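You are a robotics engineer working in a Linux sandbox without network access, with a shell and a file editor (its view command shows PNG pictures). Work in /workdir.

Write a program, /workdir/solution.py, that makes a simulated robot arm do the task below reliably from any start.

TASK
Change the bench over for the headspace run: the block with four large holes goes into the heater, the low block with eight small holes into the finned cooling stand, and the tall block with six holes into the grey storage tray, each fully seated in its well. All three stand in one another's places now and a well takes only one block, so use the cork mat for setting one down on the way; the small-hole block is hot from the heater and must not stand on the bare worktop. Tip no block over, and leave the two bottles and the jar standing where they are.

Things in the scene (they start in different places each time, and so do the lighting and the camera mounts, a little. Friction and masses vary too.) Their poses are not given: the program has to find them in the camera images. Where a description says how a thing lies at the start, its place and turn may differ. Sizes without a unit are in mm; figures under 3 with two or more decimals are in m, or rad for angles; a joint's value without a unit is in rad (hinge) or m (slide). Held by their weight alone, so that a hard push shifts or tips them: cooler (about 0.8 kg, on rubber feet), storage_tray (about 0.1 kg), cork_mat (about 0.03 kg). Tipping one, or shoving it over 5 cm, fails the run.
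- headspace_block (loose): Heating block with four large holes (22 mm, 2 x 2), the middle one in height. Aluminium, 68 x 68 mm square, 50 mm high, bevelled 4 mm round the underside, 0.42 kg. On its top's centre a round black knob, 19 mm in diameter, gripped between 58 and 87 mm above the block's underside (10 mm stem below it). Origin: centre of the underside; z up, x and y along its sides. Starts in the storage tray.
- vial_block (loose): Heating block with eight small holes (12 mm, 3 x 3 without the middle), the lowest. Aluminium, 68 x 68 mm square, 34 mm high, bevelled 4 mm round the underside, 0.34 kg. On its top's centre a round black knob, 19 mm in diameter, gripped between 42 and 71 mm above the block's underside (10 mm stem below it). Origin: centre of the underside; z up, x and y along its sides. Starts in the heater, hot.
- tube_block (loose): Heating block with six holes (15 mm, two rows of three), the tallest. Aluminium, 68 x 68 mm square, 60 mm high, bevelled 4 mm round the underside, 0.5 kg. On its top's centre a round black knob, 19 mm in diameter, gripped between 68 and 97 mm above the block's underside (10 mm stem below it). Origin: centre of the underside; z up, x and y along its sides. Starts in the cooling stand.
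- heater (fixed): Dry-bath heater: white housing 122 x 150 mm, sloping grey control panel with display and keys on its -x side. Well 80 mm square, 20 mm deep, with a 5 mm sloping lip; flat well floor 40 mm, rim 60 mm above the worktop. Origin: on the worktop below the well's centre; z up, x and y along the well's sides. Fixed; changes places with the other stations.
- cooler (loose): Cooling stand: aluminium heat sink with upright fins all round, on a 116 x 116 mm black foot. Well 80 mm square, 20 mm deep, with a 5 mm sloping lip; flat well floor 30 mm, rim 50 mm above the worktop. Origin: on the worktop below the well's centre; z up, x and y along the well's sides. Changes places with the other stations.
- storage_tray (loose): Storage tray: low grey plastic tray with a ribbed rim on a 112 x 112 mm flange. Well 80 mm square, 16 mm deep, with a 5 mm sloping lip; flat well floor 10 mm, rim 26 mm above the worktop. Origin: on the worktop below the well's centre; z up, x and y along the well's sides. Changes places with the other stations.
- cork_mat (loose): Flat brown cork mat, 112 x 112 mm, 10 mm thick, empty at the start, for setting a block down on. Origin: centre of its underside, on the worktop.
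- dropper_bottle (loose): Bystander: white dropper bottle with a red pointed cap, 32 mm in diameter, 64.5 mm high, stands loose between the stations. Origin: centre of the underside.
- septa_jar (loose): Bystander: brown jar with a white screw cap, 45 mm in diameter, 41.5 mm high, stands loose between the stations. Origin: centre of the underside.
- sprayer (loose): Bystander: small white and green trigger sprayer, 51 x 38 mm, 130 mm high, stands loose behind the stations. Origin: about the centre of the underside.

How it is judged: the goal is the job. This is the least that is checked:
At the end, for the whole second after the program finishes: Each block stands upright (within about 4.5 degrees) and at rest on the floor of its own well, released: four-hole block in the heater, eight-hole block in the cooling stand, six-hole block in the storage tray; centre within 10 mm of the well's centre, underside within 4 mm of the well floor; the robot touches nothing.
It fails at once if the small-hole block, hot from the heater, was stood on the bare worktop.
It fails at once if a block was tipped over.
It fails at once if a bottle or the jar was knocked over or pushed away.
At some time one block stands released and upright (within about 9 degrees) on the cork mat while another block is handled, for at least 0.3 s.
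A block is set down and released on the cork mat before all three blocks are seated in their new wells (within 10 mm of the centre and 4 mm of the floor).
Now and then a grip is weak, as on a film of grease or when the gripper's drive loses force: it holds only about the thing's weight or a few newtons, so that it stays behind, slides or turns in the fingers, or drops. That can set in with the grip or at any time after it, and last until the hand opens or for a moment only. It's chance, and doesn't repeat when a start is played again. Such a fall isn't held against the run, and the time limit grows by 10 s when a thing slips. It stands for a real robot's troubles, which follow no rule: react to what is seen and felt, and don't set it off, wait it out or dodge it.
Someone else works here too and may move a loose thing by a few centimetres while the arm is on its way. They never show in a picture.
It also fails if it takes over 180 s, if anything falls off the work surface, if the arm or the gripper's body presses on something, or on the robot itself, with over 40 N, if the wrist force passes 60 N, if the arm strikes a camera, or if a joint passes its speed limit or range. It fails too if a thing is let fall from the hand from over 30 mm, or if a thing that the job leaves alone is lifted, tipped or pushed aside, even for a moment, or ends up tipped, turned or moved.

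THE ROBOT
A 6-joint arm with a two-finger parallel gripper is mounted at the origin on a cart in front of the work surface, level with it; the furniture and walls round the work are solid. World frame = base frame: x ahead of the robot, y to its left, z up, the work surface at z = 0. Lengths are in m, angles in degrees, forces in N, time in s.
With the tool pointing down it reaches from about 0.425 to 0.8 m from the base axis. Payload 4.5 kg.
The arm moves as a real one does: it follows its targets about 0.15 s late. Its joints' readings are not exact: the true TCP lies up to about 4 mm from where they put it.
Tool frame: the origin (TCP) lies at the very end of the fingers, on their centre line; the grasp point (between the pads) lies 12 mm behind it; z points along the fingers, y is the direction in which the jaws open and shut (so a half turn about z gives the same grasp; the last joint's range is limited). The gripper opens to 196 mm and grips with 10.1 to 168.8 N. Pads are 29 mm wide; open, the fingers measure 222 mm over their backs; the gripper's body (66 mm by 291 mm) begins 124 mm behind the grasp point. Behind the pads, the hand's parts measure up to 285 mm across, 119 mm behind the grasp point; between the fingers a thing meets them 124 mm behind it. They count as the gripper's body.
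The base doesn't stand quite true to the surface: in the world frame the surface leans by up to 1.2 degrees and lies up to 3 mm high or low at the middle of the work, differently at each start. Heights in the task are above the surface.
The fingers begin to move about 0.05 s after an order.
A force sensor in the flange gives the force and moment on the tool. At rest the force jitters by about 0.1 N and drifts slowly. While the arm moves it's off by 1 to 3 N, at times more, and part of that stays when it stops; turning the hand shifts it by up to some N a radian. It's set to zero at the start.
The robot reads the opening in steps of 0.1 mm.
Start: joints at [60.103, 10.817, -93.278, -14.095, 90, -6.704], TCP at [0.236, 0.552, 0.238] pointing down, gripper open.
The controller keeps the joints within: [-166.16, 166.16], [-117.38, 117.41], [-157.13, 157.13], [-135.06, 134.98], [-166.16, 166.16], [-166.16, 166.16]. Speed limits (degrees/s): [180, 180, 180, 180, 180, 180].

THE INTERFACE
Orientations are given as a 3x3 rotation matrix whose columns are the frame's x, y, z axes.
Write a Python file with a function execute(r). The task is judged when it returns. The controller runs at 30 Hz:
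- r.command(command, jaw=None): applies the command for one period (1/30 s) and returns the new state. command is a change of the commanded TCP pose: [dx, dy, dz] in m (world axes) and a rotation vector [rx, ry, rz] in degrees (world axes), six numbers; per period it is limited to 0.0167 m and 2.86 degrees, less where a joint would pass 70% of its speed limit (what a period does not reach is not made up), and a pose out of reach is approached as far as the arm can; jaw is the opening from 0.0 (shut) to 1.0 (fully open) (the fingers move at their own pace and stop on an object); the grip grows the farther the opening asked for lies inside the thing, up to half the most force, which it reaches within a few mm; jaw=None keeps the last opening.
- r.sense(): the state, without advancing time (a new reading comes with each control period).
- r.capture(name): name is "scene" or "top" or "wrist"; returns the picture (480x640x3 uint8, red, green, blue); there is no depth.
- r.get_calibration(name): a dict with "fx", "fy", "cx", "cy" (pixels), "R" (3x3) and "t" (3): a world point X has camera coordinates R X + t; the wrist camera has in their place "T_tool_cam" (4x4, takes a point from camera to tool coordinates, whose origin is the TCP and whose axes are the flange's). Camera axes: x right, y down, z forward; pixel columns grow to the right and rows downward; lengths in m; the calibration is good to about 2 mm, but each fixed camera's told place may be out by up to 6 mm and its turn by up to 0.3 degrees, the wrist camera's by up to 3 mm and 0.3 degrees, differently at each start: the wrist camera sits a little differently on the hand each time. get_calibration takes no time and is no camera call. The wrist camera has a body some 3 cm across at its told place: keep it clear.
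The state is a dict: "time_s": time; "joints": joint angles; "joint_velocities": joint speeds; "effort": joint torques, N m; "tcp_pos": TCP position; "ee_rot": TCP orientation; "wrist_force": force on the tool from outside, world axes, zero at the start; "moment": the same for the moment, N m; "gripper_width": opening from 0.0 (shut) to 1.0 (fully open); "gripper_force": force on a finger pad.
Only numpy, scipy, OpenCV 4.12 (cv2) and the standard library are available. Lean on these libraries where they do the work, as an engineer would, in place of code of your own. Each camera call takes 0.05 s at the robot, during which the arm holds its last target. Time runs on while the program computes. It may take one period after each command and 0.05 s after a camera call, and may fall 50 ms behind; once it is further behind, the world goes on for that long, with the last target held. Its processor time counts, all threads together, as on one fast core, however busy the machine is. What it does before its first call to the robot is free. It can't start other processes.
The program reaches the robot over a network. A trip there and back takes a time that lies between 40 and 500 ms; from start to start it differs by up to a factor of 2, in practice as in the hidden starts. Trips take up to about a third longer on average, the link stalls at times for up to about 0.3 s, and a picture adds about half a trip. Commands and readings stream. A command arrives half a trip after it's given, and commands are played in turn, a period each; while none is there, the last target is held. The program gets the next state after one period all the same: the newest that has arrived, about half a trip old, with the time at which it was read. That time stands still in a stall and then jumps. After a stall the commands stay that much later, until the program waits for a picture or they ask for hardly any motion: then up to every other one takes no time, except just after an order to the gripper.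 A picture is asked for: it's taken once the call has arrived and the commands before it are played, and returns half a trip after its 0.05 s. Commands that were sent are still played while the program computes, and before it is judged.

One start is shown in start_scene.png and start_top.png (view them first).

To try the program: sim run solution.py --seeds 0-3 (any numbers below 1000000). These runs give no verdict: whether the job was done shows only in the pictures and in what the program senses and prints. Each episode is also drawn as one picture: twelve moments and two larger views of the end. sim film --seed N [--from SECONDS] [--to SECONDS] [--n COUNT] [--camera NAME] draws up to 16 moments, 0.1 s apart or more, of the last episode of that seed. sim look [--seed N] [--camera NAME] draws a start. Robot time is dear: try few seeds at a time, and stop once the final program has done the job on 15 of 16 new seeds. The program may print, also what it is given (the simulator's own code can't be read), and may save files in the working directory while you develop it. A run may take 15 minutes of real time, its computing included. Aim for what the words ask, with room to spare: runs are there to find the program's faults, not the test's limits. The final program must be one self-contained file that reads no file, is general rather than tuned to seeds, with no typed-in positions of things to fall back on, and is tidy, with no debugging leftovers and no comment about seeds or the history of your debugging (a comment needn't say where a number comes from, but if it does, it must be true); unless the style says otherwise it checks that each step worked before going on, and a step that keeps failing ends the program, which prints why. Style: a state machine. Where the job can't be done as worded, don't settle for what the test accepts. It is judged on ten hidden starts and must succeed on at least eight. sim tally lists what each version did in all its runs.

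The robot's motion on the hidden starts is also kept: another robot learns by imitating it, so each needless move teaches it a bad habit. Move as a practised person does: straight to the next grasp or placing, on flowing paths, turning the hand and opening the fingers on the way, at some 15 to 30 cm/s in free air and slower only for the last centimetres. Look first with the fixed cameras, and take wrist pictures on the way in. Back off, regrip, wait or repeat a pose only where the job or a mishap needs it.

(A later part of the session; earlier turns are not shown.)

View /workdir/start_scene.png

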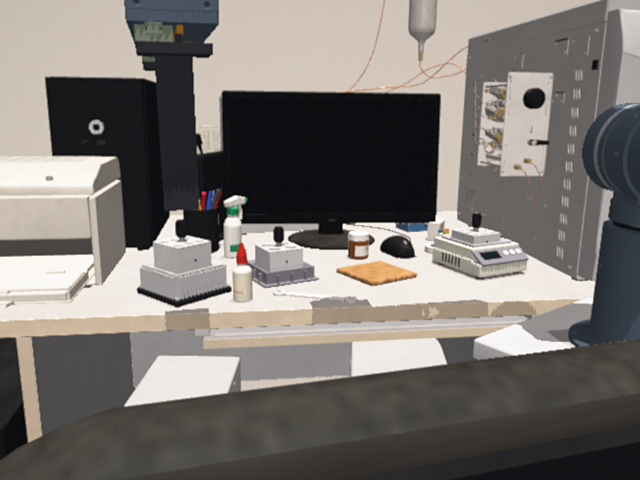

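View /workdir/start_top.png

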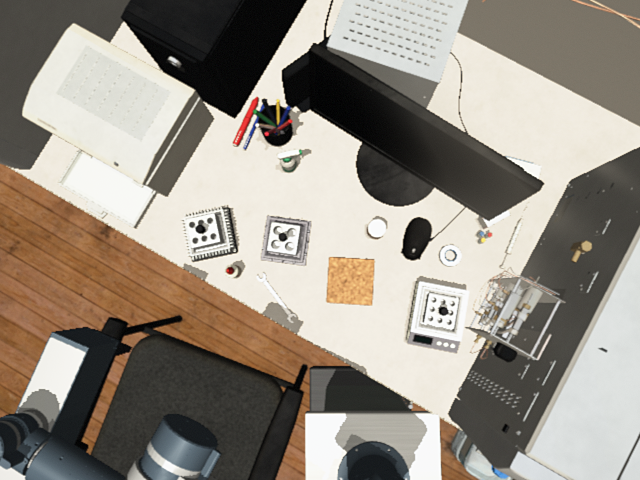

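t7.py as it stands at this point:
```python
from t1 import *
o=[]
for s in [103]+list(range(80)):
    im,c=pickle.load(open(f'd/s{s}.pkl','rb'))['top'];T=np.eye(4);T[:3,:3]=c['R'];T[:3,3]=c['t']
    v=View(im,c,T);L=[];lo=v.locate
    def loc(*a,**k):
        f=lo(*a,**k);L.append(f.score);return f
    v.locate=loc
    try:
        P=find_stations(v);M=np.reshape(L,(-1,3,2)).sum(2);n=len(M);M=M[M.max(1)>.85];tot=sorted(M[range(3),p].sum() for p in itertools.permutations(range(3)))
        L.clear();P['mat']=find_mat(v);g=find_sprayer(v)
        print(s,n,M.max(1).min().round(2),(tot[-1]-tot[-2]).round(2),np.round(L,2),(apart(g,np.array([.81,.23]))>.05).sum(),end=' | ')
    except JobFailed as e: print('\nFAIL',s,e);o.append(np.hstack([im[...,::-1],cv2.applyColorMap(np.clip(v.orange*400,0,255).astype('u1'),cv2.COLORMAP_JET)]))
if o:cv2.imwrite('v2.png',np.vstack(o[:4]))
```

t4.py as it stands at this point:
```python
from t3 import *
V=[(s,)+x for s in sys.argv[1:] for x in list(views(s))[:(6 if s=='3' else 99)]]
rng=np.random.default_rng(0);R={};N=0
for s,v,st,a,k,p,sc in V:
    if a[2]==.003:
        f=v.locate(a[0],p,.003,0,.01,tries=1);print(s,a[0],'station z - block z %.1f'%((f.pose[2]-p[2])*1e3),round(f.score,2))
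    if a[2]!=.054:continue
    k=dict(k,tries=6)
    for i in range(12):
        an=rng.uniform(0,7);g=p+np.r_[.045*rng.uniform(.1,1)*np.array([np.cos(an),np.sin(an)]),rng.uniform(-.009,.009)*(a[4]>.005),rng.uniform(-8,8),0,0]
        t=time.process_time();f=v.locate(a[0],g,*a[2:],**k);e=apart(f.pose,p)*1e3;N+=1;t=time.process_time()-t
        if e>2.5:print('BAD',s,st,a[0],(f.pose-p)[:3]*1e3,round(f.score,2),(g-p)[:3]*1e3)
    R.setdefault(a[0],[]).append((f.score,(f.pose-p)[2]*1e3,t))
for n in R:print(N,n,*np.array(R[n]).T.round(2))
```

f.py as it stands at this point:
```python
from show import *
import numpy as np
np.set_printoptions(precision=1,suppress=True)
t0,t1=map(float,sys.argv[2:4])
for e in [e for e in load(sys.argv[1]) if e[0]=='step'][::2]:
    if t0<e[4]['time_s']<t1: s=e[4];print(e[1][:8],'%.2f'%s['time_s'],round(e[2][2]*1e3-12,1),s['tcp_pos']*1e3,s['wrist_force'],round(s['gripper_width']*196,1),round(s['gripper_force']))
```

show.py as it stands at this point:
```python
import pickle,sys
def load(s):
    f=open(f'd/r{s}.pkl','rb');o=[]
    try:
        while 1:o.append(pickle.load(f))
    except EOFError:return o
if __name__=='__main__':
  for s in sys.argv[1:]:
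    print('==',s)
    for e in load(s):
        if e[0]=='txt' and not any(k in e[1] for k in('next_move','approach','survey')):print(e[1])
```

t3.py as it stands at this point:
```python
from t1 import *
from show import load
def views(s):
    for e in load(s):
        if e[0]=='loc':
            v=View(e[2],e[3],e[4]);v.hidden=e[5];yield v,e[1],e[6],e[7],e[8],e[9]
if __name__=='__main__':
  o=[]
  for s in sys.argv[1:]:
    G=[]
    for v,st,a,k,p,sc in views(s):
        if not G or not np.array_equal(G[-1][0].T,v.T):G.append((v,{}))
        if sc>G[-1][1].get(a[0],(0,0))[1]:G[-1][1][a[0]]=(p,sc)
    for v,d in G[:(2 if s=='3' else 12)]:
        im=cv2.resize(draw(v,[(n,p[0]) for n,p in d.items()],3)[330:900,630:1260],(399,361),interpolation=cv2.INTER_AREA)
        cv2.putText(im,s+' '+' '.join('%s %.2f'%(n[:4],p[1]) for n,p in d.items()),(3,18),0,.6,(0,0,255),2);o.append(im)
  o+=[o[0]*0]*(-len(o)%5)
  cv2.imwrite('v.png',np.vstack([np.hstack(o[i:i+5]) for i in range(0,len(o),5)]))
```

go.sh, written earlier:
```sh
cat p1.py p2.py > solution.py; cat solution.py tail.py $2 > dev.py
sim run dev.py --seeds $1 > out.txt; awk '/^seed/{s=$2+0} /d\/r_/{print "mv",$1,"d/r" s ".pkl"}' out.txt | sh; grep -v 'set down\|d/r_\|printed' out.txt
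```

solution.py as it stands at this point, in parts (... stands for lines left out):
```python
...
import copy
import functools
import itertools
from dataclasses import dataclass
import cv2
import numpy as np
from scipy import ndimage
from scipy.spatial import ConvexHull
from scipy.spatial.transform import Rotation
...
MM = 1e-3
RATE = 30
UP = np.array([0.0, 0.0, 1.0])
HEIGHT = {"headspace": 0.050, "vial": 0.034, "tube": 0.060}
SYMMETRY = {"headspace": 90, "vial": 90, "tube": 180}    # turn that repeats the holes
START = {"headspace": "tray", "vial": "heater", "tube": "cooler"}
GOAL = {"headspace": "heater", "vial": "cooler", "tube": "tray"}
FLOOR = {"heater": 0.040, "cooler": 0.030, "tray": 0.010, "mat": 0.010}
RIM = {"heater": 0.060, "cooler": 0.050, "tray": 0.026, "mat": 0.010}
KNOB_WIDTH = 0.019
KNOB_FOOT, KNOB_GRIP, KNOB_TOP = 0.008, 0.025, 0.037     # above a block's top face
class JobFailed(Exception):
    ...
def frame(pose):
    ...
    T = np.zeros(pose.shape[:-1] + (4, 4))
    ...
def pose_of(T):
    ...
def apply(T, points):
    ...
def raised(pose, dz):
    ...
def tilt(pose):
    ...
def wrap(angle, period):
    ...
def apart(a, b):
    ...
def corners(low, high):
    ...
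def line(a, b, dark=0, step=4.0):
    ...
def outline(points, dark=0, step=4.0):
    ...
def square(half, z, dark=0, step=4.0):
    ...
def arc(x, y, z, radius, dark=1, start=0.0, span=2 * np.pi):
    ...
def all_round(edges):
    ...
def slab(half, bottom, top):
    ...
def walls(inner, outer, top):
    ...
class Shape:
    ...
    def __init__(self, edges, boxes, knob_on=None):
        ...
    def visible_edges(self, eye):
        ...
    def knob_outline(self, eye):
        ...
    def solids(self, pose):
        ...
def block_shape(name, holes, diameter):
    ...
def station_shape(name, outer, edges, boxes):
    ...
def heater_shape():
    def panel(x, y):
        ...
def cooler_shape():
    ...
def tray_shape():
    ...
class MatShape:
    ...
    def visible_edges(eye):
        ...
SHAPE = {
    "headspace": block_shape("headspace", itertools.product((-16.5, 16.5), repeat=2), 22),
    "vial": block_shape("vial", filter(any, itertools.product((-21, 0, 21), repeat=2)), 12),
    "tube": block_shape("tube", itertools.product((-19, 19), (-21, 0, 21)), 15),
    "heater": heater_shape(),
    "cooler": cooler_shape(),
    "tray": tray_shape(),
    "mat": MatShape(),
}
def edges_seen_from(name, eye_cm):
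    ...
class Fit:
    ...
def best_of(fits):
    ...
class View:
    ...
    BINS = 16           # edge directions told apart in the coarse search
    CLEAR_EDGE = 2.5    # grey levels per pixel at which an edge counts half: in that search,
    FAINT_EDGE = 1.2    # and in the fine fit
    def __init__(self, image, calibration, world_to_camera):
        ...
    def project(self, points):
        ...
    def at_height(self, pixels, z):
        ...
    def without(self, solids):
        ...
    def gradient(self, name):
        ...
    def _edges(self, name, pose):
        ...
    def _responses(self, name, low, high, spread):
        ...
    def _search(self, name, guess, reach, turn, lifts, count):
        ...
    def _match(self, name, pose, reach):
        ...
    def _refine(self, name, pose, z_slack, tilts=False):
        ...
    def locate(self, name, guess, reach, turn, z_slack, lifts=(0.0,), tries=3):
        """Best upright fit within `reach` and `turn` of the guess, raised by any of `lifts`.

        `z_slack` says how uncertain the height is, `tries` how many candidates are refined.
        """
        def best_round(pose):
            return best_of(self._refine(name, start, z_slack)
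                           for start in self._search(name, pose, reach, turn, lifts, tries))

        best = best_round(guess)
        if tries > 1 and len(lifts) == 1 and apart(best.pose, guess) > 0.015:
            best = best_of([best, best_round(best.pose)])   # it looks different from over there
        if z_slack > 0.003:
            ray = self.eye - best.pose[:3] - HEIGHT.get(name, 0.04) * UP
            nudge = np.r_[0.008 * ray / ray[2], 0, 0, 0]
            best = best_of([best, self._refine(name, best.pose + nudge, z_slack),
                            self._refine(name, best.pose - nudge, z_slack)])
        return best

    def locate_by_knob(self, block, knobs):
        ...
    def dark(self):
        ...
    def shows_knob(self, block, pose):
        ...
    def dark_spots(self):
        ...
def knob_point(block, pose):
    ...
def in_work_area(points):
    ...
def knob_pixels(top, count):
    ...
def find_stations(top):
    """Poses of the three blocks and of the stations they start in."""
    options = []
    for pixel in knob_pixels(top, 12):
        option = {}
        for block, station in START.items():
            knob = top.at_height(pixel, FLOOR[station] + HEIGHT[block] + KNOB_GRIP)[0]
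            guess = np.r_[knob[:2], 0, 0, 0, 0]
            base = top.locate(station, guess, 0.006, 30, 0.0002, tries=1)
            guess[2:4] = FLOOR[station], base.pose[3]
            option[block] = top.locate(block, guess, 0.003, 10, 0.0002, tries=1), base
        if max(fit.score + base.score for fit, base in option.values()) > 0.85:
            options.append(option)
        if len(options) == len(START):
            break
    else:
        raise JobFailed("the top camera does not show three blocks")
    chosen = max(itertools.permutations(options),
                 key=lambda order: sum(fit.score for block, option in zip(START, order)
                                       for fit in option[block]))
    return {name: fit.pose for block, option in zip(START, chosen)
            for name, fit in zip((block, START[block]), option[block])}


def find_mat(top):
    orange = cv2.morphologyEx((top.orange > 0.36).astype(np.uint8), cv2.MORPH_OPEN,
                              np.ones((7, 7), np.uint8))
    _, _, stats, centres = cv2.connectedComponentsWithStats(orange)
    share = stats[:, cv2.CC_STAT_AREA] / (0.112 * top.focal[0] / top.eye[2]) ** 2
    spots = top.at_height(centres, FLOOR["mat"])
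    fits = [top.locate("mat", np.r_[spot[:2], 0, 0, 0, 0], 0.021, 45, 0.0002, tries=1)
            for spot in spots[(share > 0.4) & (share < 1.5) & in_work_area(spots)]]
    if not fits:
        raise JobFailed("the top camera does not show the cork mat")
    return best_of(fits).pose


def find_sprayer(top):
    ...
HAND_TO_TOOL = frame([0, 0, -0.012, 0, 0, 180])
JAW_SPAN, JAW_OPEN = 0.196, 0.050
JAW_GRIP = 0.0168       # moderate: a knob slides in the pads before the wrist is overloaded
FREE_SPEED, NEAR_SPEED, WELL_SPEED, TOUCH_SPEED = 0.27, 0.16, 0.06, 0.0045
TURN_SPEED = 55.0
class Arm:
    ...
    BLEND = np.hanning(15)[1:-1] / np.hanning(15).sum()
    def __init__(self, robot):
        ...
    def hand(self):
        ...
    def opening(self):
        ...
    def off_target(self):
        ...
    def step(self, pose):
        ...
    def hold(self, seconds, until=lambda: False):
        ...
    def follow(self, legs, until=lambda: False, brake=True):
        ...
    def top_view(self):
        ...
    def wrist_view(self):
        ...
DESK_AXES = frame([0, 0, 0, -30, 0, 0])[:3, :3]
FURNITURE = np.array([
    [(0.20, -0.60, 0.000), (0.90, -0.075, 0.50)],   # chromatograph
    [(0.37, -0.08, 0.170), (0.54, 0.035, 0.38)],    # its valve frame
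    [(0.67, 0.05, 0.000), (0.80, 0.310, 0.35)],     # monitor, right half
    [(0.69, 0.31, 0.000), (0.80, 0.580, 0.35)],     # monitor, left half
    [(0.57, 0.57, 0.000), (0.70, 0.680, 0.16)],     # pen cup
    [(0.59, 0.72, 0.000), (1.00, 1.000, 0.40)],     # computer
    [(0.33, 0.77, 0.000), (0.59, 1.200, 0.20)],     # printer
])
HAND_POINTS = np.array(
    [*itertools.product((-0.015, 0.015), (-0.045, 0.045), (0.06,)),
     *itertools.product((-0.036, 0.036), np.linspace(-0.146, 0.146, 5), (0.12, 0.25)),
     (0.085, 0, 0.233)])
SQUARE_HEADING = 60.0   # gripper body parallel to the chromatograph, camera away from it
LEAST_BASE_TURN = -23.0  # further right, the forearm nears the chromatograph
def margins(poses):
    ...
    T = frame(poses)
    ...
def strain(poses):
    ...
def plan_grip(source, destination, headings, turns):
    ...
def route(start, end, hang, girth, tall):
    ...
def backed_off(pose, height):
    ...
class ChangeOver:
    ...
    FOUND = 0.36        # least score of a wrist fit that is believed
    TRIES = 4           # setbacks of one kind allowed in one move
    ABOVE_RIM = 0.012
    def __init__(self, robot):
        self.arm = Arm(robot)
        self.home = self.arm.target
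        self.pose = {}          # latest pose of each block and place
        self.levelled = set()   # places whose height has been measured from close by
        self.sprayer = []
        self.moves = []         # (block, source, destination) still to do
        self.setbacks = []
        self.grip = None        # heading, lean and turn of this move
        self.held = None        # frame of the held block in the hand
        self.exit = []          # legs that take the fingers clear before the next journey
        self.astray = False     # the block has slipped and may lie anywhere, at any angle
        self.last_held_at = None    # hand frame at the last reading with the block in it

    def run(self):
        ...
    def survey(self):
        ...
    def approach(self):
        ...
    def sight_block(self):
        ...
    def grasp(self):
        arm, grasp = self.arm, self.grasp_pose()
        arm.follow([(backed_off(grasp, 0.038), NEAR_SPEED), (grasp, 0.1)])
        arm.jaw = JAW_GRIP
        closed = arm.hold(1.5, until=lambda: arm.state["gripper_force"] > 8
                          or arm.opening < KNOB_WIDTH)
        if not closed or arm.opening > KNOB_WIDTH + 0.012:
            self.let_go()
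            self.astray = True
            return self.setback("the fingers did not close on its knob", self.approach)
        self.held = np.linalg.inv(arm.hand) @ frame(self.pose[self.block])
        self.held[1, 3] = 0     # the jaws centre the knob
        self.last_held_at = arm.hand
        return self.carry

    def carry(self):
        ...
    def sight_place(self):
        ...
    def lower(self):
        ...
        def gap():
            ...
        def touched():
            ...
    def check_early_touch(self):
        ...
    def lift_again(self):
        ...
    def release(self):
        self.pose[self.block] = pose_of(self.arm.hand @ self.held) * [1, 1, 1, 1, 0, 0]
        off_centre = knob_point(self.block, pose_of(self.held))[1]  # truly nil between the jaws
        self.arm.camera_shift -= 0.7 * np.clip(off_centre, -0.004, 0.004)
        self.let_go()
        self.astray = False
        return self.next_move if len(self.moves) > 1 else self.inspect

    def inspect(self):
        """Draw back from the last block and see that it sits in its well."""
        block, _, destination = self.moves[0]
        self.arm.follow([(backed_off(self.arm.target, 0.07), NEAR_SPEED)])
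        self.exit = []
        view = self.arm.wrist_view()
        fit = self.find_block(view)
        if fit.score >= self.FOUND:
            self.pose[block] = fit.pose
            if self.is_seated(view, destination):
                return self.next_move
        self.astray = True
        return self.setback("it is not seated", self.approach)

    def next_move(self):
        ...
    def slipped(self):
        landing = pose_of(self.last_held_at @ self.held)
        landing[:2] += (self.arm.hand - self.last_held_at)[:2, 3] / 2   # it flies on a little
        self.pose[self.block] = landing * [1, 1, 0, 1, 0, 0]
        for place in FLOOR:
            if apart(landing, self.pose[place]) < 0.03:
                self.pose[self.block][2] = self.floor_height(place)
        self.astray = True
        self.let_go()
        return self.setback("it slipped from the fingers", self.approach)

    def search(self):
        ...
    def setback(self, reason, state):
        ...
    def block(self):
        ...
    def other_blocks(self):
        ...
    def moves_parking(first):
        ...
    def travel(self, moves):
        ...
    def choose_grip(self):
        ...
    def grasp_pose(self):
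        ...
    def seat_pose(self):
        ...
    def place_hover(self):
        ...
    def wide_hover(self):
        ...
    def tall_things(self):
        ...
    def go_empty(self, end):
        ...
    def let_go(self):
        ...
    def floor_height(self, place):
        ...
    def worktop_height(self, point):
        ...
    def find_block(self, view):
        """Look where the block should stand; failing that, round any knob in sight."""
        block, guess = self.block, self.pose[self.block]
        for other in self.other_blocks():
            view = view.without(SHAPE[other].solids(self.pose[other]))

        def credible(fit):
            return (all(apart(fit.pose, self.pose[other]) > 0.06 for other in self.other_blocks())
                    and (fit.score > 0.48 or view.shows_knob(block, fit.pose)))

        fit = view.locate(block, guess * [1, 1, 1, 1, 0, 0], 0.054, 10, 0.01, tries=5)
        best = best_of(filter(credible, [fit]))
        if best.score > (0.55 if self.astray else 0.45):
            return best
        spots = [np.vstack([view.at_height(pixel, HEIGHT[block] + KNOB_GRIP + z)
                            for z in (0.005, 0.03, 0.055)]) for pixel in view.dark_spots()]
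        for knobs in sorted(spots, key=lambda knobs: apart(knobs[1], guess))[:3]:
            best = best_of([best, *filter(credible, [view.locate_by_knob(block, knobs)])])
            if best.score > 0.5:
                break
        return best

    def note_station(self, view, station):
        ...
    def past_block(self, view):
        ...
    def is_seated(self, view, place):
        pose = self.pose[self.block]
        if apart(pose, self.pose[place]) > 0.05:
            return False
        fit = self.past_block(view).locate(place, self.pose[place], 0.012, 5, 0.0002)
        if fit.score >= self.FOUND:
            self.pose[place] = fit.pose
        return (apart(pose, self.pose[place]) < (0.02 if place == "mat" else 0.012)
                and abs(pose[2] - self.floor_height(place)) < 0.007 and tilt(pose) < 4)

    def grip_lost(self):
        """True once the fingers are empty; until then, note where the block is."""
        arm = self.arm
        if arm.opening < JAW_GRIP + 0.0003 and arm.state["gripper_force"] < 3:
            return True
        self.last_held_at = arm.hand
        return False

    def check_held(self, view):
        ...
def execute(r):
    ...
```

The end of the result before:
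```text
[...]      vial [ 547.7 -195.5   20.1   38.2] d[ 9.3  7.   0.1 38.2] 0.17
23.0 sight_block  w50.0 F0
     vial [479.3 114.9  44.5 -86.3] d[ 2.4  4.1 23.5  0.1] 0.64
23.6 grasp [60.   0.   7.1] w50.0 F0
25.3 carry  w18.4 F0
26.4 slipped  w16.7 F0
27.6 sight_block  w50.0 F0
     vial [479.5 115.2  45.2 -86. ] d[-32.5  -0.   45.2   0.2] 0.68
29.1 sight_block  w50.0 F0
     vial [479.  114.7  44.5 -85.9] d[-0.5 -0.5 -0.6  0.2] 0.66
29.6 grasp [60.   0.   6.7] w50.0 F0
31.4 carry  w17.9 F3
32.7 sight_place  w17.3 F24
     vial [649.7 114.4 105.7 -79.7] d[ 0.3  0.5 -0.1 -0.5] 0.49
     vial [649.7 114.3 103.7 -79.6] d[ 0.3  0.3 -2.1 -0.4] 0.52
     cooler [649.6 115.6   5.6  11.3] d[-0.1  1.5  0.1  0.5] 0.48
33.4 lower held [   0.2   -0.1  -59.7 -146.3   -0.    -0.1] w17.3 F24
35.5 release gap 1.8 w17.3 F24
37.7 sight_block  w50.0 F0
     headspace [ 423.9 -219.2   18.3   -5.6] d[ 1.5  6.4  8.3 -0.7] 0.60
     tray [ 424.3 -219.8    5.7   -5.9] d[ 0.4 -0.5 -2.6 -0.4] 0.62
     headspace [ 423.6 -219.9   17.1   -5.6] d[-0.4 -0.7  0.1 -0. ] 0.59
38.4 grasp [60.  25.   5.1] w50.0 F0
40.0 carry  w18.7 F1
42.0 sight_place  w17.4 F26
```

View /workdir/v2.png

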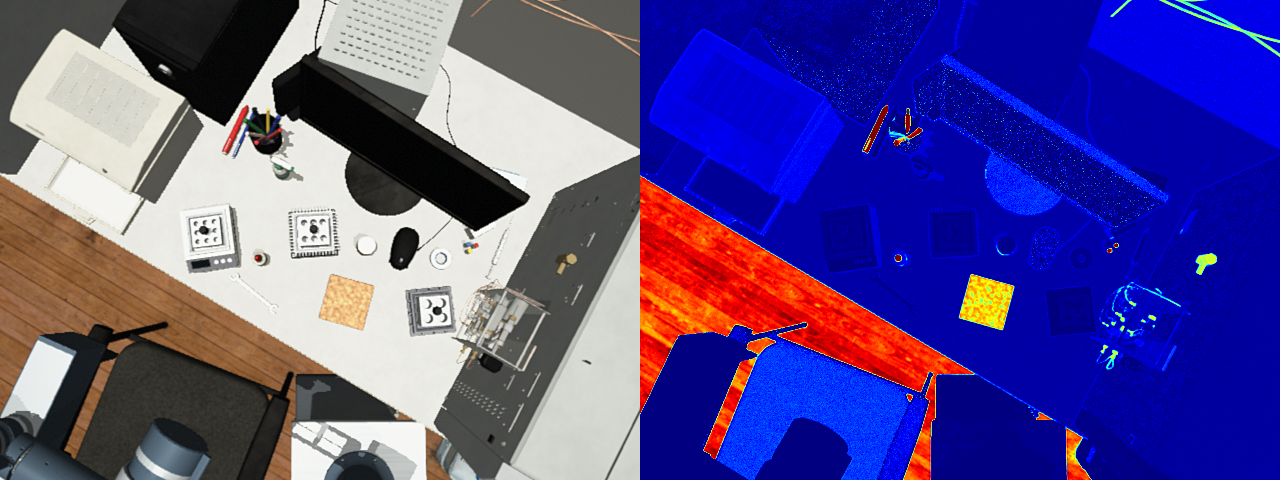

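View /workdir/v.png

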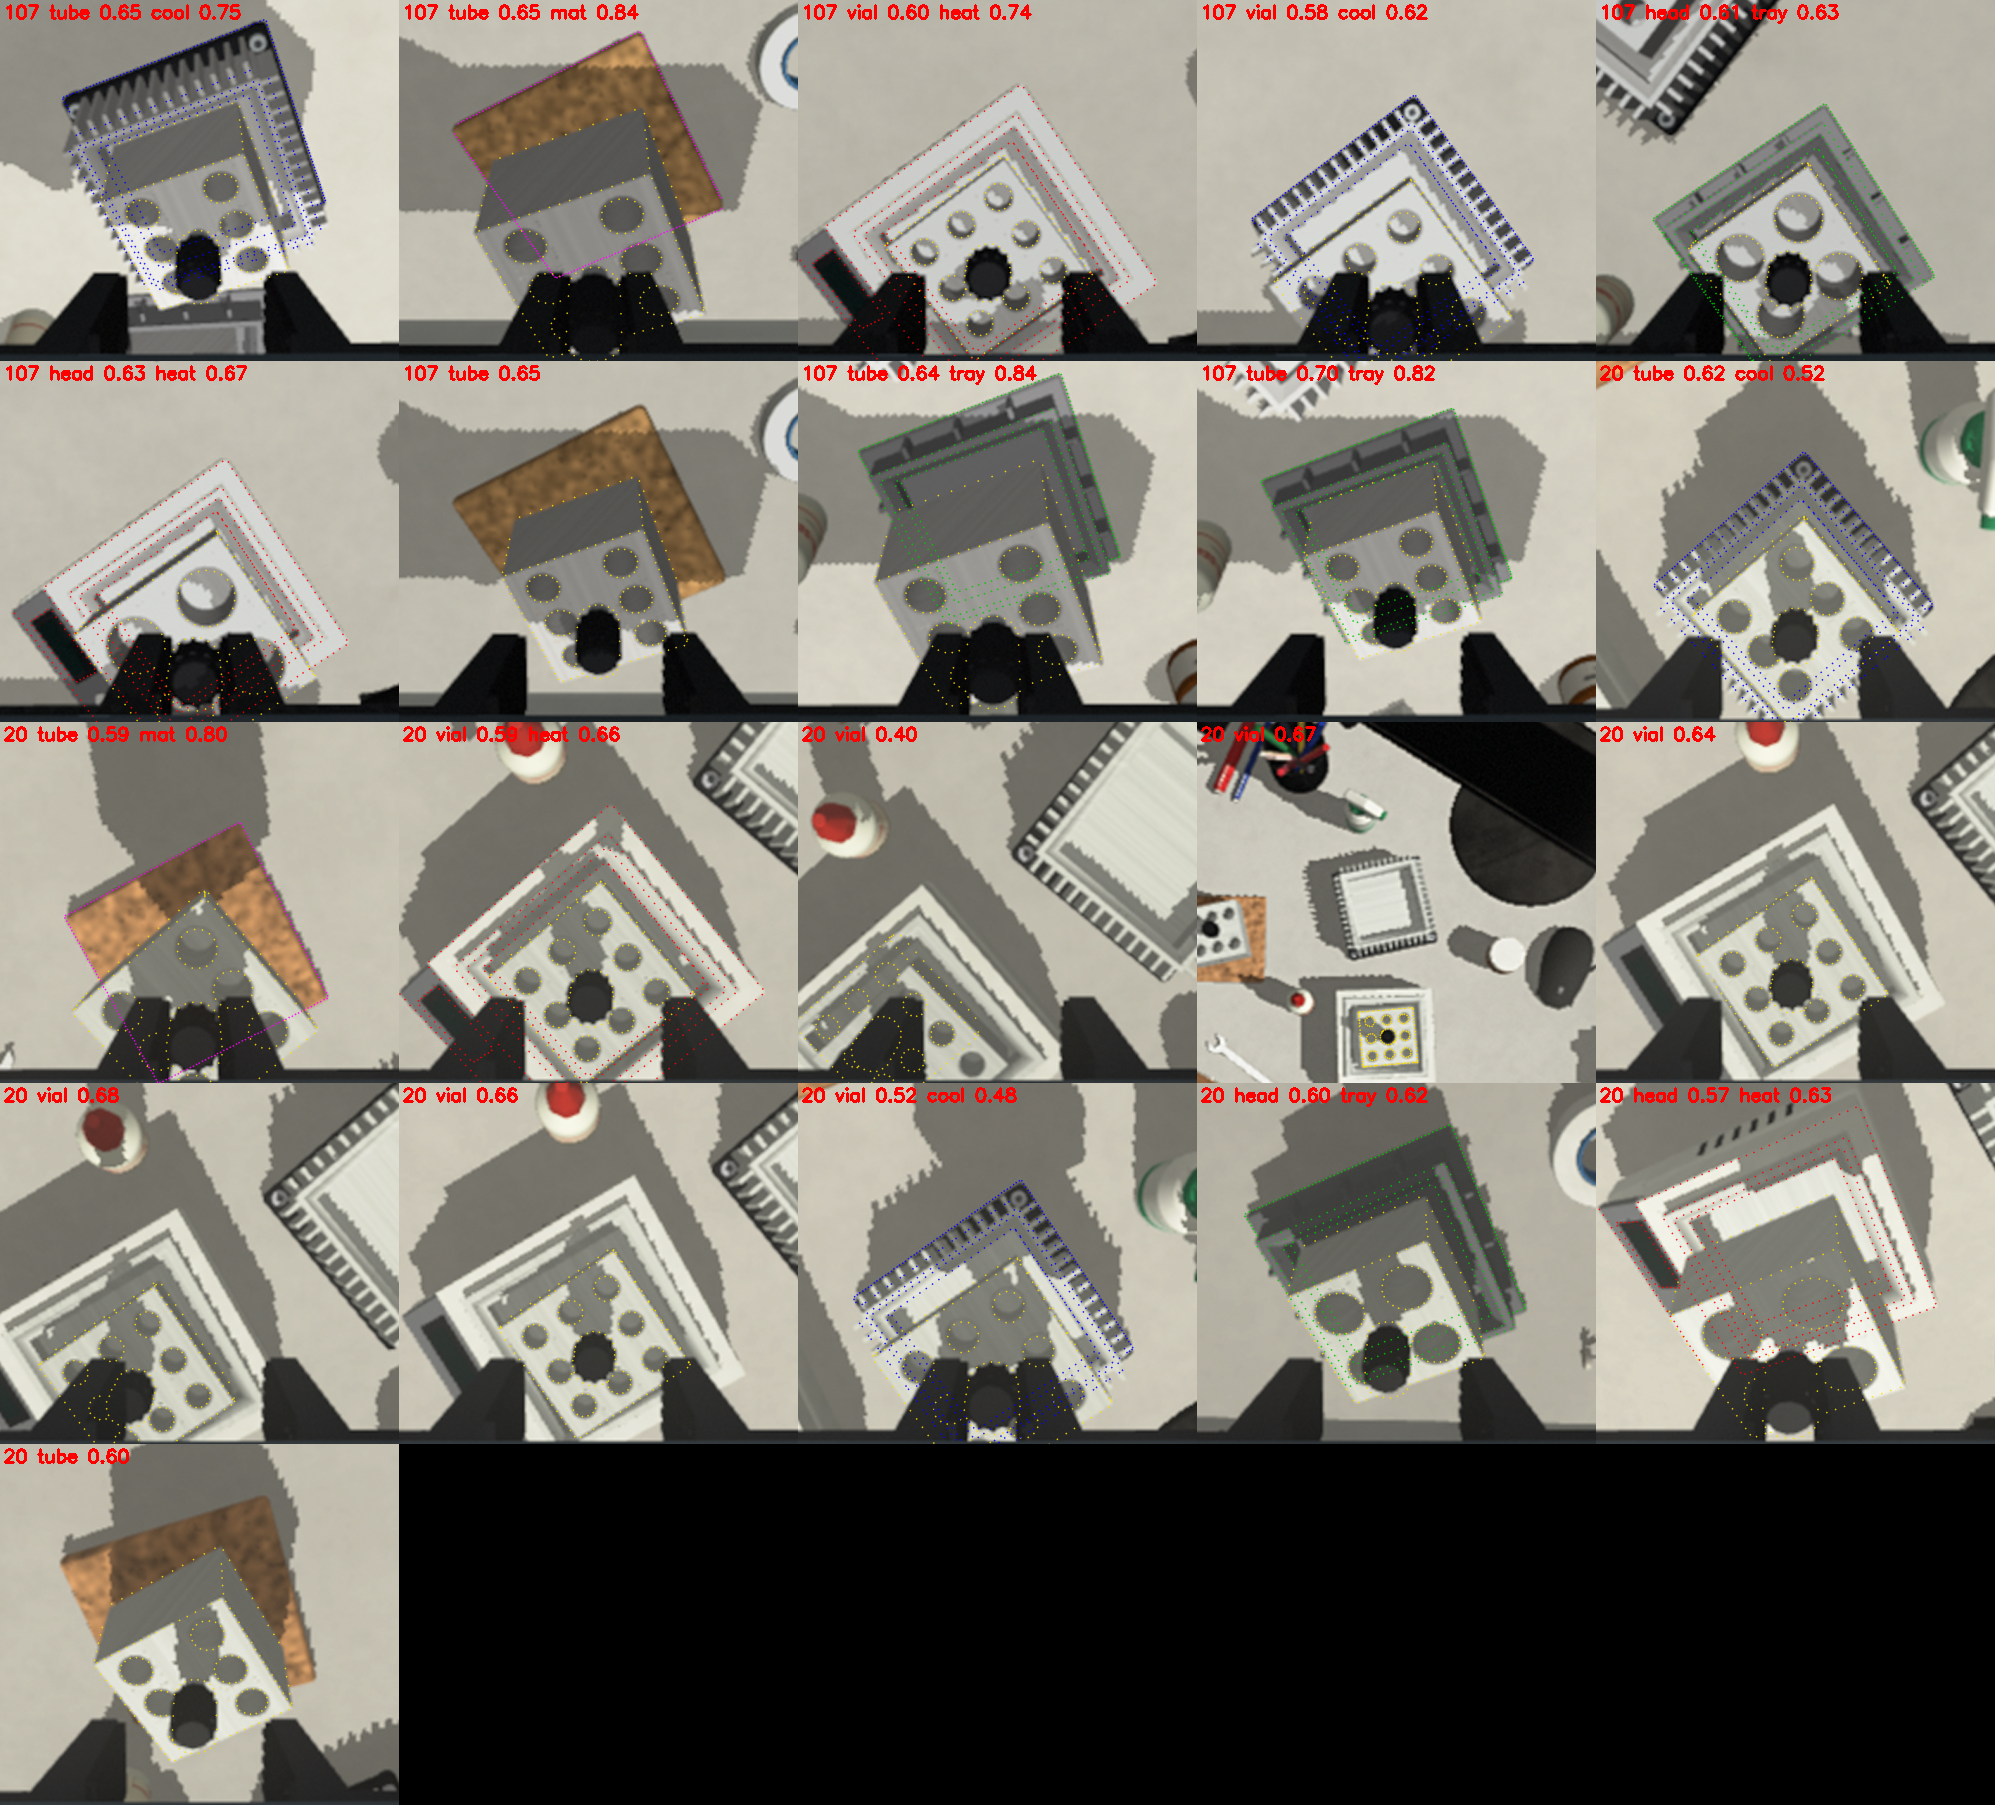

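```bash
cd /workdir; python3 - <<'E'
s=open('p1.py').read()
s=s.replace('''    orange = cv2.morphologyEx((top.orange > 0.36).astype(np.uint8), cv2.MORPH_OPEN,
                              np.ones((7, 7), np.uint8))
''','''    """The patch of the mat's size that is clearly more orange than the pale worktop."""
    tint = np.median(top.orange[top.grey > np.median(top.grey[::4, ::4])][::8])
    orange = (cv2.medianBlur(top.orange, 5) > tint + 0.17).astype(np.uint8)
    orange = cv2.morphologyEx(orange, cv2.MORPH_OPEN, np.ones((9, 9), np.uint8))
''').replace("option.values()) > 0.85","option.values()) > 0.7")
open('p1.py','w').write(s)
s=open('p2.py').read()
s=s.replace("self.last_held_at = None    # hand frame at the last reading with the block in it","self.trail = {}         # hand frames by time, for as long as the block was felt")
s=s.replace('''        self.last_held_at = arm.hand
        return self.carry''','''        self.trail = {arm.state["time_s"]: arm.hand}
        return self.carry''')
s=s.replace('''        if arm.opening < JAW_GRIP + 0.0003 and arm.state["gripper_force"] < 3:
            return True
        self.last_held_at = arm.hand
        return False''','''        if arm.state["gripper_force"] < 3:
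            return arm.opening < JAW_GRIP + 0.0003
        self.trail[arm.state["time_s"]] = arm.hand
        return False''')
a=s.index("        landing = pose_of");b=s.index("        self.astray = True\n        self.let_go()\n        return self.setback(\"it slipped")
s=s[:a]+'''        """Reckon where the block came down, and go back there."""
        times = sorted(self.trail)[-3:]
        earlier, landing = (pose_of(self.trail[t] @ self.held) for t in (times[0], times[-1]))
        velocity = (landing - earlier)[:2] / max(times[-1] - times[0], 1 / RATE)
        landing[:2] += 0.08 * velocity      # it flies on a little
        landing *= [1, 1, 0, 1, 0, 0]
        for place in FLOOR:
            if apart(landing, self.pose[place]) < 0.04:
                landing[:3] = raised(self.pose[place], FLOOR[place])[:3]
        self.pose[self.block] = landing
'''+s[b:]
open('p2.py','w').write(s)
E
cat p1.py p2.py > solution.py; export OPENBLAS_NUM_THREADS=1; python3 t7.py | tr '|' '\n' | sort -k5 | head -5;  sed -i 's/range(12)/range(5)/' t4.py; python3 t4.py 4 5 6 8 9 10 11 12 13 16 20 107 | grep -v 'station z' | cut -c1-170; python3 f.py 20 14.6 15.4
```

```text
 
 42 3 1.25 0.74 [0.65] 2 
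 24 4 1.18 0.45 [0.73] 3 
 71 3 1.06 0.49 [0.76] 2 
 57 3 1.15 0.6 [0.78] 3 
BAD 8 sight_place heater [ 0.255 -2.529 -0.287] 0.77 [-9.87  10.554  0.   ]
BAD 8 sight_place heater [ 0.265 -2.503 -0.152] 0.77 [4.04  6.953 0.   ]
BAD 8 sight_place heater [ 0.266 -2.501 -0.154] 0.77 [25.126 -1.274  0.   ]
BAD 8 sight_place heater [ 2.107 -2.215  0.377] 0.57 [-38.979  -1.29    0.   ]
BAD 8 sight_place heater [ 0.257 -2.525 -0.26 ] 0.77 [ 12.116 -18.525   0.   ]
BAD 10 inspect headspace [ 3.038  3.659 18.747] 0.48 [3.443 5.676 5.95 ]
BAD 10 inspect headspace [ 3.086  3.149 12.598] 0.49 [33.761 -7.722 -5.383]
BAD 12 sight_place heater [ 1.956 11.247  0.098] 0.42 [ 4.831 -1.257  0.   ]
BAD 20 sight_block vial [ 2.872 -9.307 12.511] 0.48 [-44.716  -2.569  -6.068]
BAD 20 sight_block vial [19.784 -9.277  3.193] 0.35 [ 3.732 21.121  4.454]
BAD 20 sight_block vial [19.917 -9.264  3.978] 0.35 [-33.048  23.429   6.698]
BAD 20 sight_block vial [19.751 -9.267  2.94 ] 0.35 [14.495 11.311 -5.641]
610 vial [0.51 0.59 0.56 0.58 0.59 0.63 0.64 0.62 0.59 0.61 0.55 0.68 0.57 0.54 0.56 0.57 0.51 0.59 0.35 0.65 0.68 0.65 0.6 ] [ 1.51  0.12 -0.41  0.72  0.1   0.   -0.03  
610 mat [0.83 0.78 0.83 0.81 0.78 0.81 0.83 0.81 0.81 0.74 0.78 0.8  0.84] [ 0.08 -0.34  0.12  0.09  0.39  0.18 -0.16  0.35  0.21 -0.02  0.22 -0.18 -0.04] [0.12 0.16 0.06
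610 headspace [0.58 0.66 0.74 0.73 0.51 0.55 0.6  0.61 0.62 0.61 0.6  0.58 0.53 0.58 0.65 0.55 0.65 0.69 0.59 0.63 0.52 0.59 0.51 0.54 0.6  0.61] [-0.02  0.    0.    0.08
610 heater [0.68 0.68 0.7  0.77 0.76 0.68 0.54 0.7  0.68 0.66 0.64 0.63 0.66] [-0.08  0.08 -0.04 -0.26 -0.31 -0.11  0.06 -0.05 -0.13 -0.17  0.04 -0.08 -0.01] [0.14 0.14 0
610 tube [0.63 0.63 0.6  0.61 0.63 0.66 0.59 0.61 0.66 0.57 0.6  0.59 0.56 0.62 0.6  0.64 0.65 0.65 0.7 ] [ 0.01 -0.57 -0.11 -0.11 -0.01  0.04 -0.05  0.38  0.   -0.21 -0.
610 tray [0.77 0.71 0.69 0.71 0.68 0.68 0.69 0.8  0.7  0.74 0.69 0.67 0.66 0.68 0.84] [ 0.04  0.17  0.3   0.08  0.3   0.18  0.35  0.06  0.03  0.05  0.12  0.1   0.03 -0.28
610 cooler [0.6  0.6  0.59 0.74 0.78 0.72 0.65 0.7  0.59 0.51 0.58 0.49 0.62] [-0.01 -0.05 -0.11 -0.1   0.09 -0.2   0.31  0.43  0.15  0.1   0.02  0.04  0.08] [0.07 0.22 0
carry 14.67 142.2 [475.  118.2  92.8] [ 1.7 -0.1 -5.3] 17.3 25
carry 14.73 145.3 [475.2 118.2  98.7] [ 2.9  0.1 -4.2] 17.3 25
carry 14.80 147.4 [476.1 118.3 106.7] [ 0.8 -0.7 -5.4] 17.3 25
carry 14.87 149.3 [478.1 118.5 115.3] [-0.6 -0.9 -3.1] 17.3 25
carry 14.93 150.9 [483.2 118.8 124.1] [-1.3  0.4 -2.9] 17.3 21
carry 15.00 152.1 [492.5 118.7 132.7] [-0.1 -0.2  0.6] 17.1 0
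carry 15.07 152.8 [505.7 118.6 139.6] [ 0.4 -0.2  3.2] 16.9 0
carry 15.12 153.1 [519.2 118.3 143.6] [-1.8 -0.7  0.8] 16.9 0
carry 15.18 153.1 [533.  117.9 146.4] [-0.8 -1.   1.3] 16.7 0
carry 15.25 153.1 [548.2 117.6 148.5] [ 0.5 -0.9 -1. ] 16.7 0
carry 15.33 153.1 [569.2 117.1 150.7] [0.6 0.2 1.6] 16.7 0
carry 15.38 153.1 [580.1 116.8 151.7] [ 1.5 -0.2  1.4] 16.7 0
```

```bash
cd /workdir; python3 - <<'E'
s=open('p1.py').read()
a=s.index("        def best_round");b=s.index("        if z_slack > 0.003")
s=s[:a]+'''        def best_round(pose, within, count):
            return best_of(self._refine(name, start, z_slack)
                           for start in self._search(name, pose, within, turn, lifts, count))

        best = best_round(guess, reach, tries)
        if reach > 0.03:
            if best.score < 0.52:
                best = best_of([best, best_round(guess, 0.015, 10)])
            if apart(best.pose, guess) > 0.015:     # it looks different from over there
                best = best_of([best, best_round(best.pose, reach, tries)])
            # Nested outlines lie close together: try the neighbouring ways of pairing them.
            nudges = [np.r_[step * axis, 0, 0, 0]
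                      for axis in frame(best.pose)[:3, :2].T for step in (-0.0035, 0.0035)]
            best = best_of([best] + [self._refine(name, best.pose + n, z_slack) for n in nudges])
'''+s[b:]
open('p1.py','w').write(s)
E
cat p1.py p2.py > solution.py; export OPENBLAS_NUM_THREADS=1; python3 t7.py | grep -c FAIL; python3 t4.py 4 5 6 8 9 10 11 12 13 16 107 | grep BAD; awk 'length>100' solution.py; sim run solution.py --seeds 200-207 | grep -v 'set down\|printed'
```

```text
0
BAD 8 sight_place heater [ 0.255 -2.529 -0.287] 0.77 [-9.87  10.554  0.   ]
BAD 8 sight_place heater [ 0.265 -2.503 -0.152] 0.77 [4.04  6.953 0.   ]
BAD 8 sight_place heater [ 0.266 -2.501 -0.154] 0.77 [25.126 -1.274  0.   ]
BAD 8 sight_place heater [ 0.257 -2.525 -0.26 ] 0.77 [ 12.116 -18.525   0.   ]
BAD 9 sight_place heater [-4.292 -0.452  0.124] 0.55 [-16.463   2.046   0.   ]
BAD 10 inspect headspace [ 3.038  3.659 18.747] 0.48 [3.443 5.676 5.95 ]
BAD 10 inspect headspace [ 3.086  3.149 12.598] 0.49 [33.761 -7.722 -5.383]
BAD 12 sight_place heater [ 1.035  7.142 -0.058] 0.52 [ 4.831 -1.257  0.   ]
seed 200: ran (43.88 s, 1.48 s of it while the program computed)
  peaks (forces smoothed over 0.04 s; joint_speed as a share of its limit): {'wrist_N': 15.85, 'joint_speed': 0.42}
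    vial block: it slipped from the fingers
    All three blocks are seated in their new wells.
seed 201: ran (46.81 s, 1.49 s of it while the program computed)
  peaks (forces smoothed over 0.04 s; joint_speed as a share of its limit): {'wrist_N': 16.1, 'joint_speed': 0.3}
    vial block: it slipped from the fingers
    All three blocks are seated in their new wells.
seed 202: ran (40.42 s, 1.4 s of it while the program computed)
  peaks (forces smoothed over 0.04 s; joint_speed as a share of its limit): {'wrist_N': 21.22, 'joint_speed': 0.32}
    All three blocks are seated in their new wells.
seed 203: ran (39.39 s, 1.4 s of it while the program computed)
  peaks (forces smoothed over 0.04 s; joint_speed as a share of its limit): {'wrist_N': 14.16, 'joint_speed': 0.43}
    All three blocks are seated in their new wells.
seed 204: ran (38.91 s, 1.12 s of it while the program computed)
  peaks (forces smoothed over 0.04 s; joint_speed as a share of its limit): {'wrist_N': 14.12, 'joint_speed': 0.29}
    All three blocks are seated in their new wells.
seed 205: ran (37.81 s, 1.27 s of it while the program computed)
  peaks (forces smoothed over 0.04 s; joint_speed as a share of its limit): {'wrist_N': 12.22, 'joint_speed': 0.27}
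    All three blocks are seated in their new wells.
seed 206: ran (38.47 s, 1.47 s of it while the program computed)
  peaks (forces smoothed over 0.04 s; joint_speed as a share of its limit): {'wrist_N': 20.19, 'joint_speed': 0.28}
    All three blocks are seated in their new wells.
seed 207: ran (41.08 s, 1.31 s of it while the program computed)
  peaks (forces smoothed over 0.04 s; joint_speed as a share of its limit): {'wrist_N': 16.41, 'joint_speed': 0.33}
    vial block: it is not seated
    All three blocks are seated in their new wells.
seed 200 drawn, picture: /workdir/pics/film_123_200.png
seed 201 drawn, picture: /workdir/pics/film_123_201.png
seed 202 drawn, picture: /workdir/pics/film_123_202.png
seed 203 drawn, picture: /workdir/pics/film_123_203.png
seed 204 drawn, picture: /workdir/pics/film_123_204.png
seed 205 drawn, picture: /workdir/pics/film_123_205.png
seed 206 drawn, picture: /workdir/pics/film_123_206.png
seed 207 drawn, picture: /workdir/pics/film_123_207.png
8 run
```

```bash
cd /workdir; python3 - <<'E'
s=open('p2.py').read()
s=s.replace('''        fit = view.locate(block, guess * [1, 1, 1, 1, 0, 0], 0.054, 10, 0.01, tries=5)
''','''        z_slack = 0.0004 if block in self.set_down and not self.astray else 0.01
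        fit = view.locate(block, guess * [1, 1, 1, 1, 0, 0], 0.054, 10, z_slack, tries=5)
''').replace('''        self.sprayer = []
''','''        self.set_down = set()   # blocks whose height is known from touching down
        self.sprayer = []
''').replace('''        off_centre = knob''','''        self.set_down.add(self.block)
        off_centre = knob''')
open('p2.py','w').write(s)
E
cat p1.py p2.py > solution.py; sim run solution.py --seeds 300-307 | grep -v 'set down\|printed\|drawn'
```

```text
seed 300: ran (36.83 s, 1.43 s of it while the program computed)
  peaks (forces smoothed over 0.04 s; joint_speed as a share of its limit): {'wrist_N': 12.12, 'joint_speed': 0.32}
    All three blocks are seated in their new wells.
seed 301: ran (38.07 s, 1.37 s of it while the program computed)
  peaks (forces smoothed over 0.04 s; joint_speed as a share of its limit): {'wrist_N': 18.54, 'joint_speed': 0.32}
    All three blocks are seated in their new wells.
seed 302: ran (37.19 s, 1.23 s of it while the program computed)
  peaks (forces smoothed over 0.04 s; joint_speed as a share of its limit): {'wrist_N': 17.04, 'joint_speed': 0.28}
    All three blocks are seated in their new wells.
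seed 303: ran (50.48 s, 1.68 s of it while the program computed)
  peaks (forces smoothed over 0.04 s; joint_speed as a share of its limit): {'wrist_N': 20.23, 'joint_speed': 0.32}
    vial block: it is not seated
    All three blocks are seated in their new wells.
seed 304: ran (39.71 s, 1.22 s of it while the program computed)
  peaks (forces smoothed over 0.04 s; joint_speed as a share of its limit): {'wrist_N': 23.74, 'joint_speed': 0.27}
    All three blocks are seated in their new wells.
seed 305: ran (39.26 s, 1.45 s of it while the program computed)
  peaks (forces smoothed over 0.04 s; joint_speed as a share of its limit): {'wrist_N': 14.6, 'joint_speed': 0.26}
    All three blocks are seated in their new wells.
seed 306: ran (40.38 s, 1.32 s of it while the program computed)
  peaks (forces smoothed over 0.04 s; joint_speed as a share of its limit): {'wrist_N': 18.54, 'joint_speed': 0.3}
    All three blocks are seated in their new wells.
seed 307: ran (37.59 s, 1.38 s of it while the program computed)
  peaks (forces smoothed over 0.04 s; joint_speed as a share of its limit): {'wrist_N': 15.49, 'joint_speed': 0.32}
    All three blocks are seated in their new wells.
8 run
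```

```bash
cd /workdir; f=$(sim film --seed 303 --from 35 --to 50 --n 16 --camera wrist | awk '{print $2}'); cp $f v2.png; sh go.sh 303; python3 show.py 303 | tail -24;python3 t3.py 303
```

View /workdir/v2.png

```text
seed 303: ran (41.35 s, 1.45 s of it while the program computed)
  peaks (forces smoothed over 0.04 s; joint_speed as a share of its limit): {'wrist_N': 21.7, 'joint_speed': 0.32}
    vial block: it is not seated
    All three blocks are seated in their new wells.
seed 303 drawn, picture: /workdir/pics/film_132_303.png
1 run
21.9 grasp [ 70.   14.  -14.8] w50.0 F0
23.5 carry  w18.4 F0
25.3 sight_place  w17.3 F25
     tube [ 424.4 -139.5   78.3   -7. ] d[0.8 0.8 0.  0. ] 0.61
     tube [ 424.4 -139.5   78.2   -7. ] d[ 0.8  0.8 -0.   0. ] 0.61
     tray [ 417.8 -148.4    2.1   -7.1] d[-0.2  0.2  0.1 -0.1] 0.76
26.1 lower held [ 21.4  -0.2 -82.7 -63.   -6.4  12.4] w17.3 F25
28.4 release gap -0.8 w17.3 F25
30.1 sight_block  w50.0 F0
     vial [422.6 101.1   9.5  -6.9] d[-0.1  2.5  0.3  0.1] 0.60
30.8 grasp [50.   0.  14.6] w50.0 F0
32.3 carry  w17.9 F0
33.7 sight_place  w17.3 F25
     vial [598.6  97.5 100.2   7.2] d[-0.4 -0.9 -0.  -0.4] 0.52
     vial [598.2  97.1  99.    7.8] d[-0.8 -1.2 -1.2  0.2] 0.55
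     cooler [601.1  99.2   0.4   7.4] d[ 1.6  1.2  0.2 -0.2] 0.64
34.4 lower held [ -1.2  -0.  -59.3 -57.4   0.   -0. ] w17.3 F25
36.8 release gap -0.7 w17.3 F25
36.9 inspect  w17.3 F25
     vial [602.4  99.4  30.    8.1] d[0.9 0.  0.4 0.7] 0.63
     cooler [587.3  98.2   0.2   6.7] d[-13.8  -1.   -0.1  -0.7] 0.48
39.1 sight_block  w50.0 F0
     vial [602.7  99.2  30.9   7.8] d[ 0.3 -0.1  0.9 -0.2] 0.63
     cooler [599.1  99.3   0.3   7.1] d[11.7  1.1  0.1  0.4] 0.63
```

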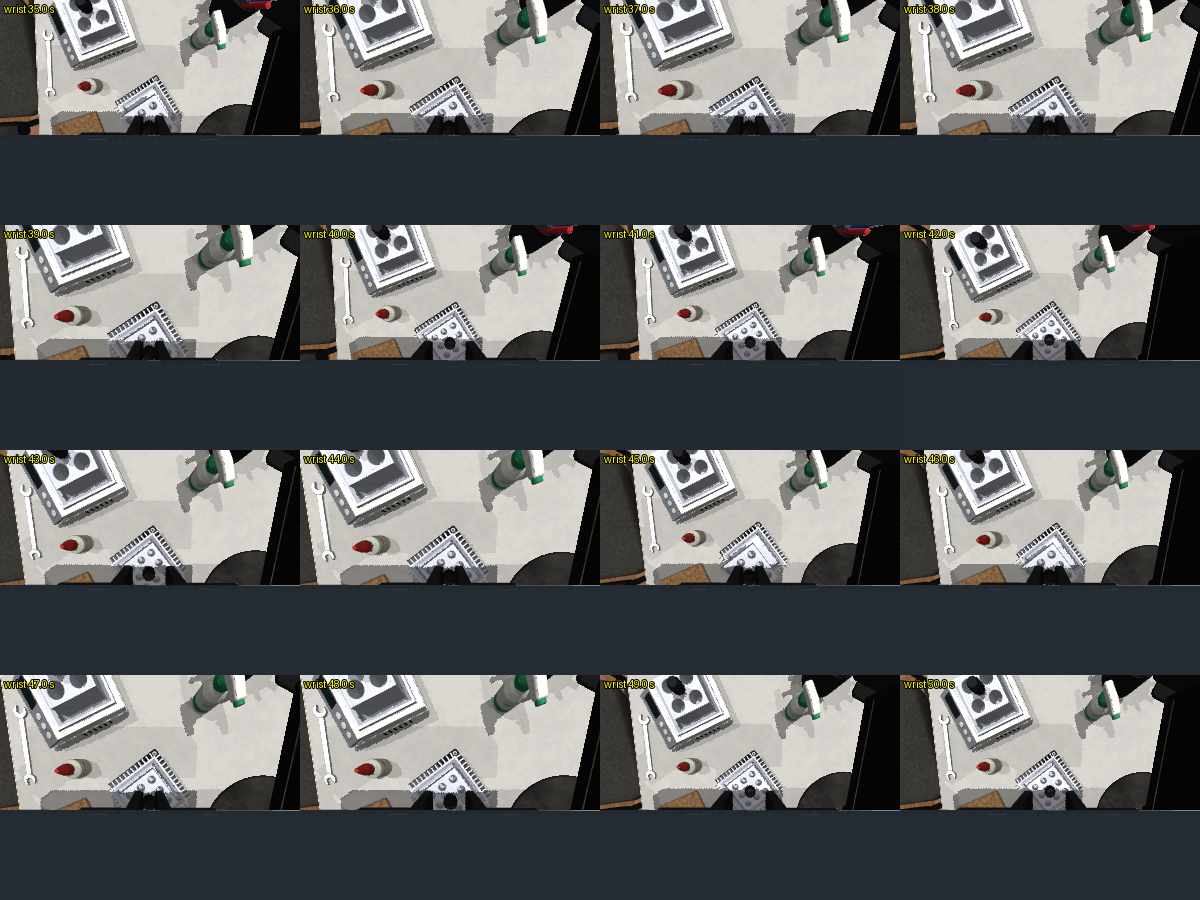

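```bash
cd /workdir; python3 - <<'E'
s=open('p1.py').read()
s=s.replace('''        if reach > 0.03:
''','''        if name in FLOOR and tries > 1:
            best = best_of([best, self._refine(name, guess.copy(), z_slack)])
        if reach > 0.03:
''').replace('''            nudges = [np.r_[step * axis, 0, 0, 0]
                      for axis in frame(best.pose)[:3, :2].T for step in (-0.0035, 0.0035)]''','''            nudges = [np.r_[step * axis, 0, 0, 0] for axis in frame(best.pose)[:3, :2].T
                      for step in (-0.008, -0.0035, 0.0035, 0.008)]''').replace("# Nested outlines lie close together: try the neighbouring ways of pairing them.","# Fins and nested outlines repeat: try the neighbouring ways of pairing them.")
open('p1.py','w').write(s)
s=open('p2.py').read()
s=s.replace('''        fit = self.past_block(view).locate(place, self.pose[place], 0.012, 5, 0.0002)
''','''        view, underneath = self.past_block(view), np.r_[pose[:2], self.pose[place][2:]]
        fit = best_of([view.locate(place, self.pose[place], 0.012, 5, 0.0002, tries=6),
                       view.locate(place, underneath, 0.003, 0, 0.0002)])
''')
open('p2.py','w').write(s)
E
cat p1.py p2.py > solution.py; export OPENBLAS_NUM_THREADS=1; python3 -c "
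from t3 import *
for v,st,a,k,p,sc in views(303):
    if st=='inspect':print(a[0],v.locate(*a,**k))"; python3 t4.py 4 5 9 11 12 13 16 107 303 | grep BAD; sim run solution.py --seeds 400-407 | tee f1.txt | grep -v 'set down\|printed\|drawn'
```

```text
vial Fit(pose=array([ 0.602,  0.099,  0.03 ,  8.051,  0.   , -0.   ]), score=np.float64(0.6310607786570157))
cooler Fit(pose=array([ 0.587,  0.098,  0.   ,  6.723,  0.   , -0.   ]), score=np.float64(0.48038517223403676))
BAD 16 sight_place cooler [-10.994 -15.617  -0.013] 0.48 [-4.832 -4.709  0.   ]
BAD 303 sight_place heater [0.601 3.405 0.243] 0.5 [ 1.034 -8.137  0.   ]
seed 400: ran (38.88 s, 1.44 s of it while the program computed)
  peaks (forces smoothed over 0.04 s; joint_speed as a share of its limit): {'wrist_N': 17.8, 'joint_speed': 0.31}
    All three blocks are seated in their new wells.
seed 401: ran (41.38 s, 1.47 s of it while the program computed)
  peaks (forces smoothed over 0.04 s; joint_speed as a share of its limit): {'wrist_N': 17.39, 'joint_speed': 0.37}
    All three blocks are seated in their new wells.
seed 402: ran (39.8 s, 1.42 s of it while the program computed)
  peaks (forces smoothed over 0.04 s; joint_speed as a share of its limit): {'wrist_N': 13.34, 'joint_speed': 0.35}
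    All three blocks are seated in their new wells.
seed 403: ran (37.67 s, 1.08 s of it while the program computed)
  peaks (forces smoothed over 0.04 s; joint_speed as a share of its limit): {'wrist_N': 6.47, 'joint_speed': 0.23}
    vial block: it found no floor
    vial block: it found no floor
    vial block: it found no floor
    vial block: it found no floor
    Stopped: vial block: it found no floor, again and again
seed 404: ran (41.76 s, 1.65 s of it while the program computed)
  peaks (forces smoothed over 0.04 s; joint_speed as a share of its limit): {'wrist_N': 14.43, 'joint_speed': 0.42}
    All three blocks are seated in their new wells.
seed 405: ran (41.37 s, 1.4 s of it while the program computed)
  peaks (forces smoothed over 0.04 s; joint_speed as a share of its limit): {'wrist_N': 46.02, 'joint_speed': 0.31}
    vial block: it slipped from the fingers
    All three blocks are seated in their new wells.
seed 406: ran (39.36 s, 1.36 s of it while the program computed)
  peaks (forces smoothed over 0.04 s; joint_speed as a share of its limit): {'wrist_N': 12.08, 'joint_speed': 0.34}
    All three blocks are seated in their new wells.
seed 407: ran (47.08 s, 1.38 s of it while the program computed)
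  peaks (forces smoothed over 0.04 s; joint_speed as a share of its limit): {'wrist_N': 18.73, 'joint_speed': 0.32}
    tube block: it slipped from the fingers
    All three blocks are seated in their new wells.
8 run
```

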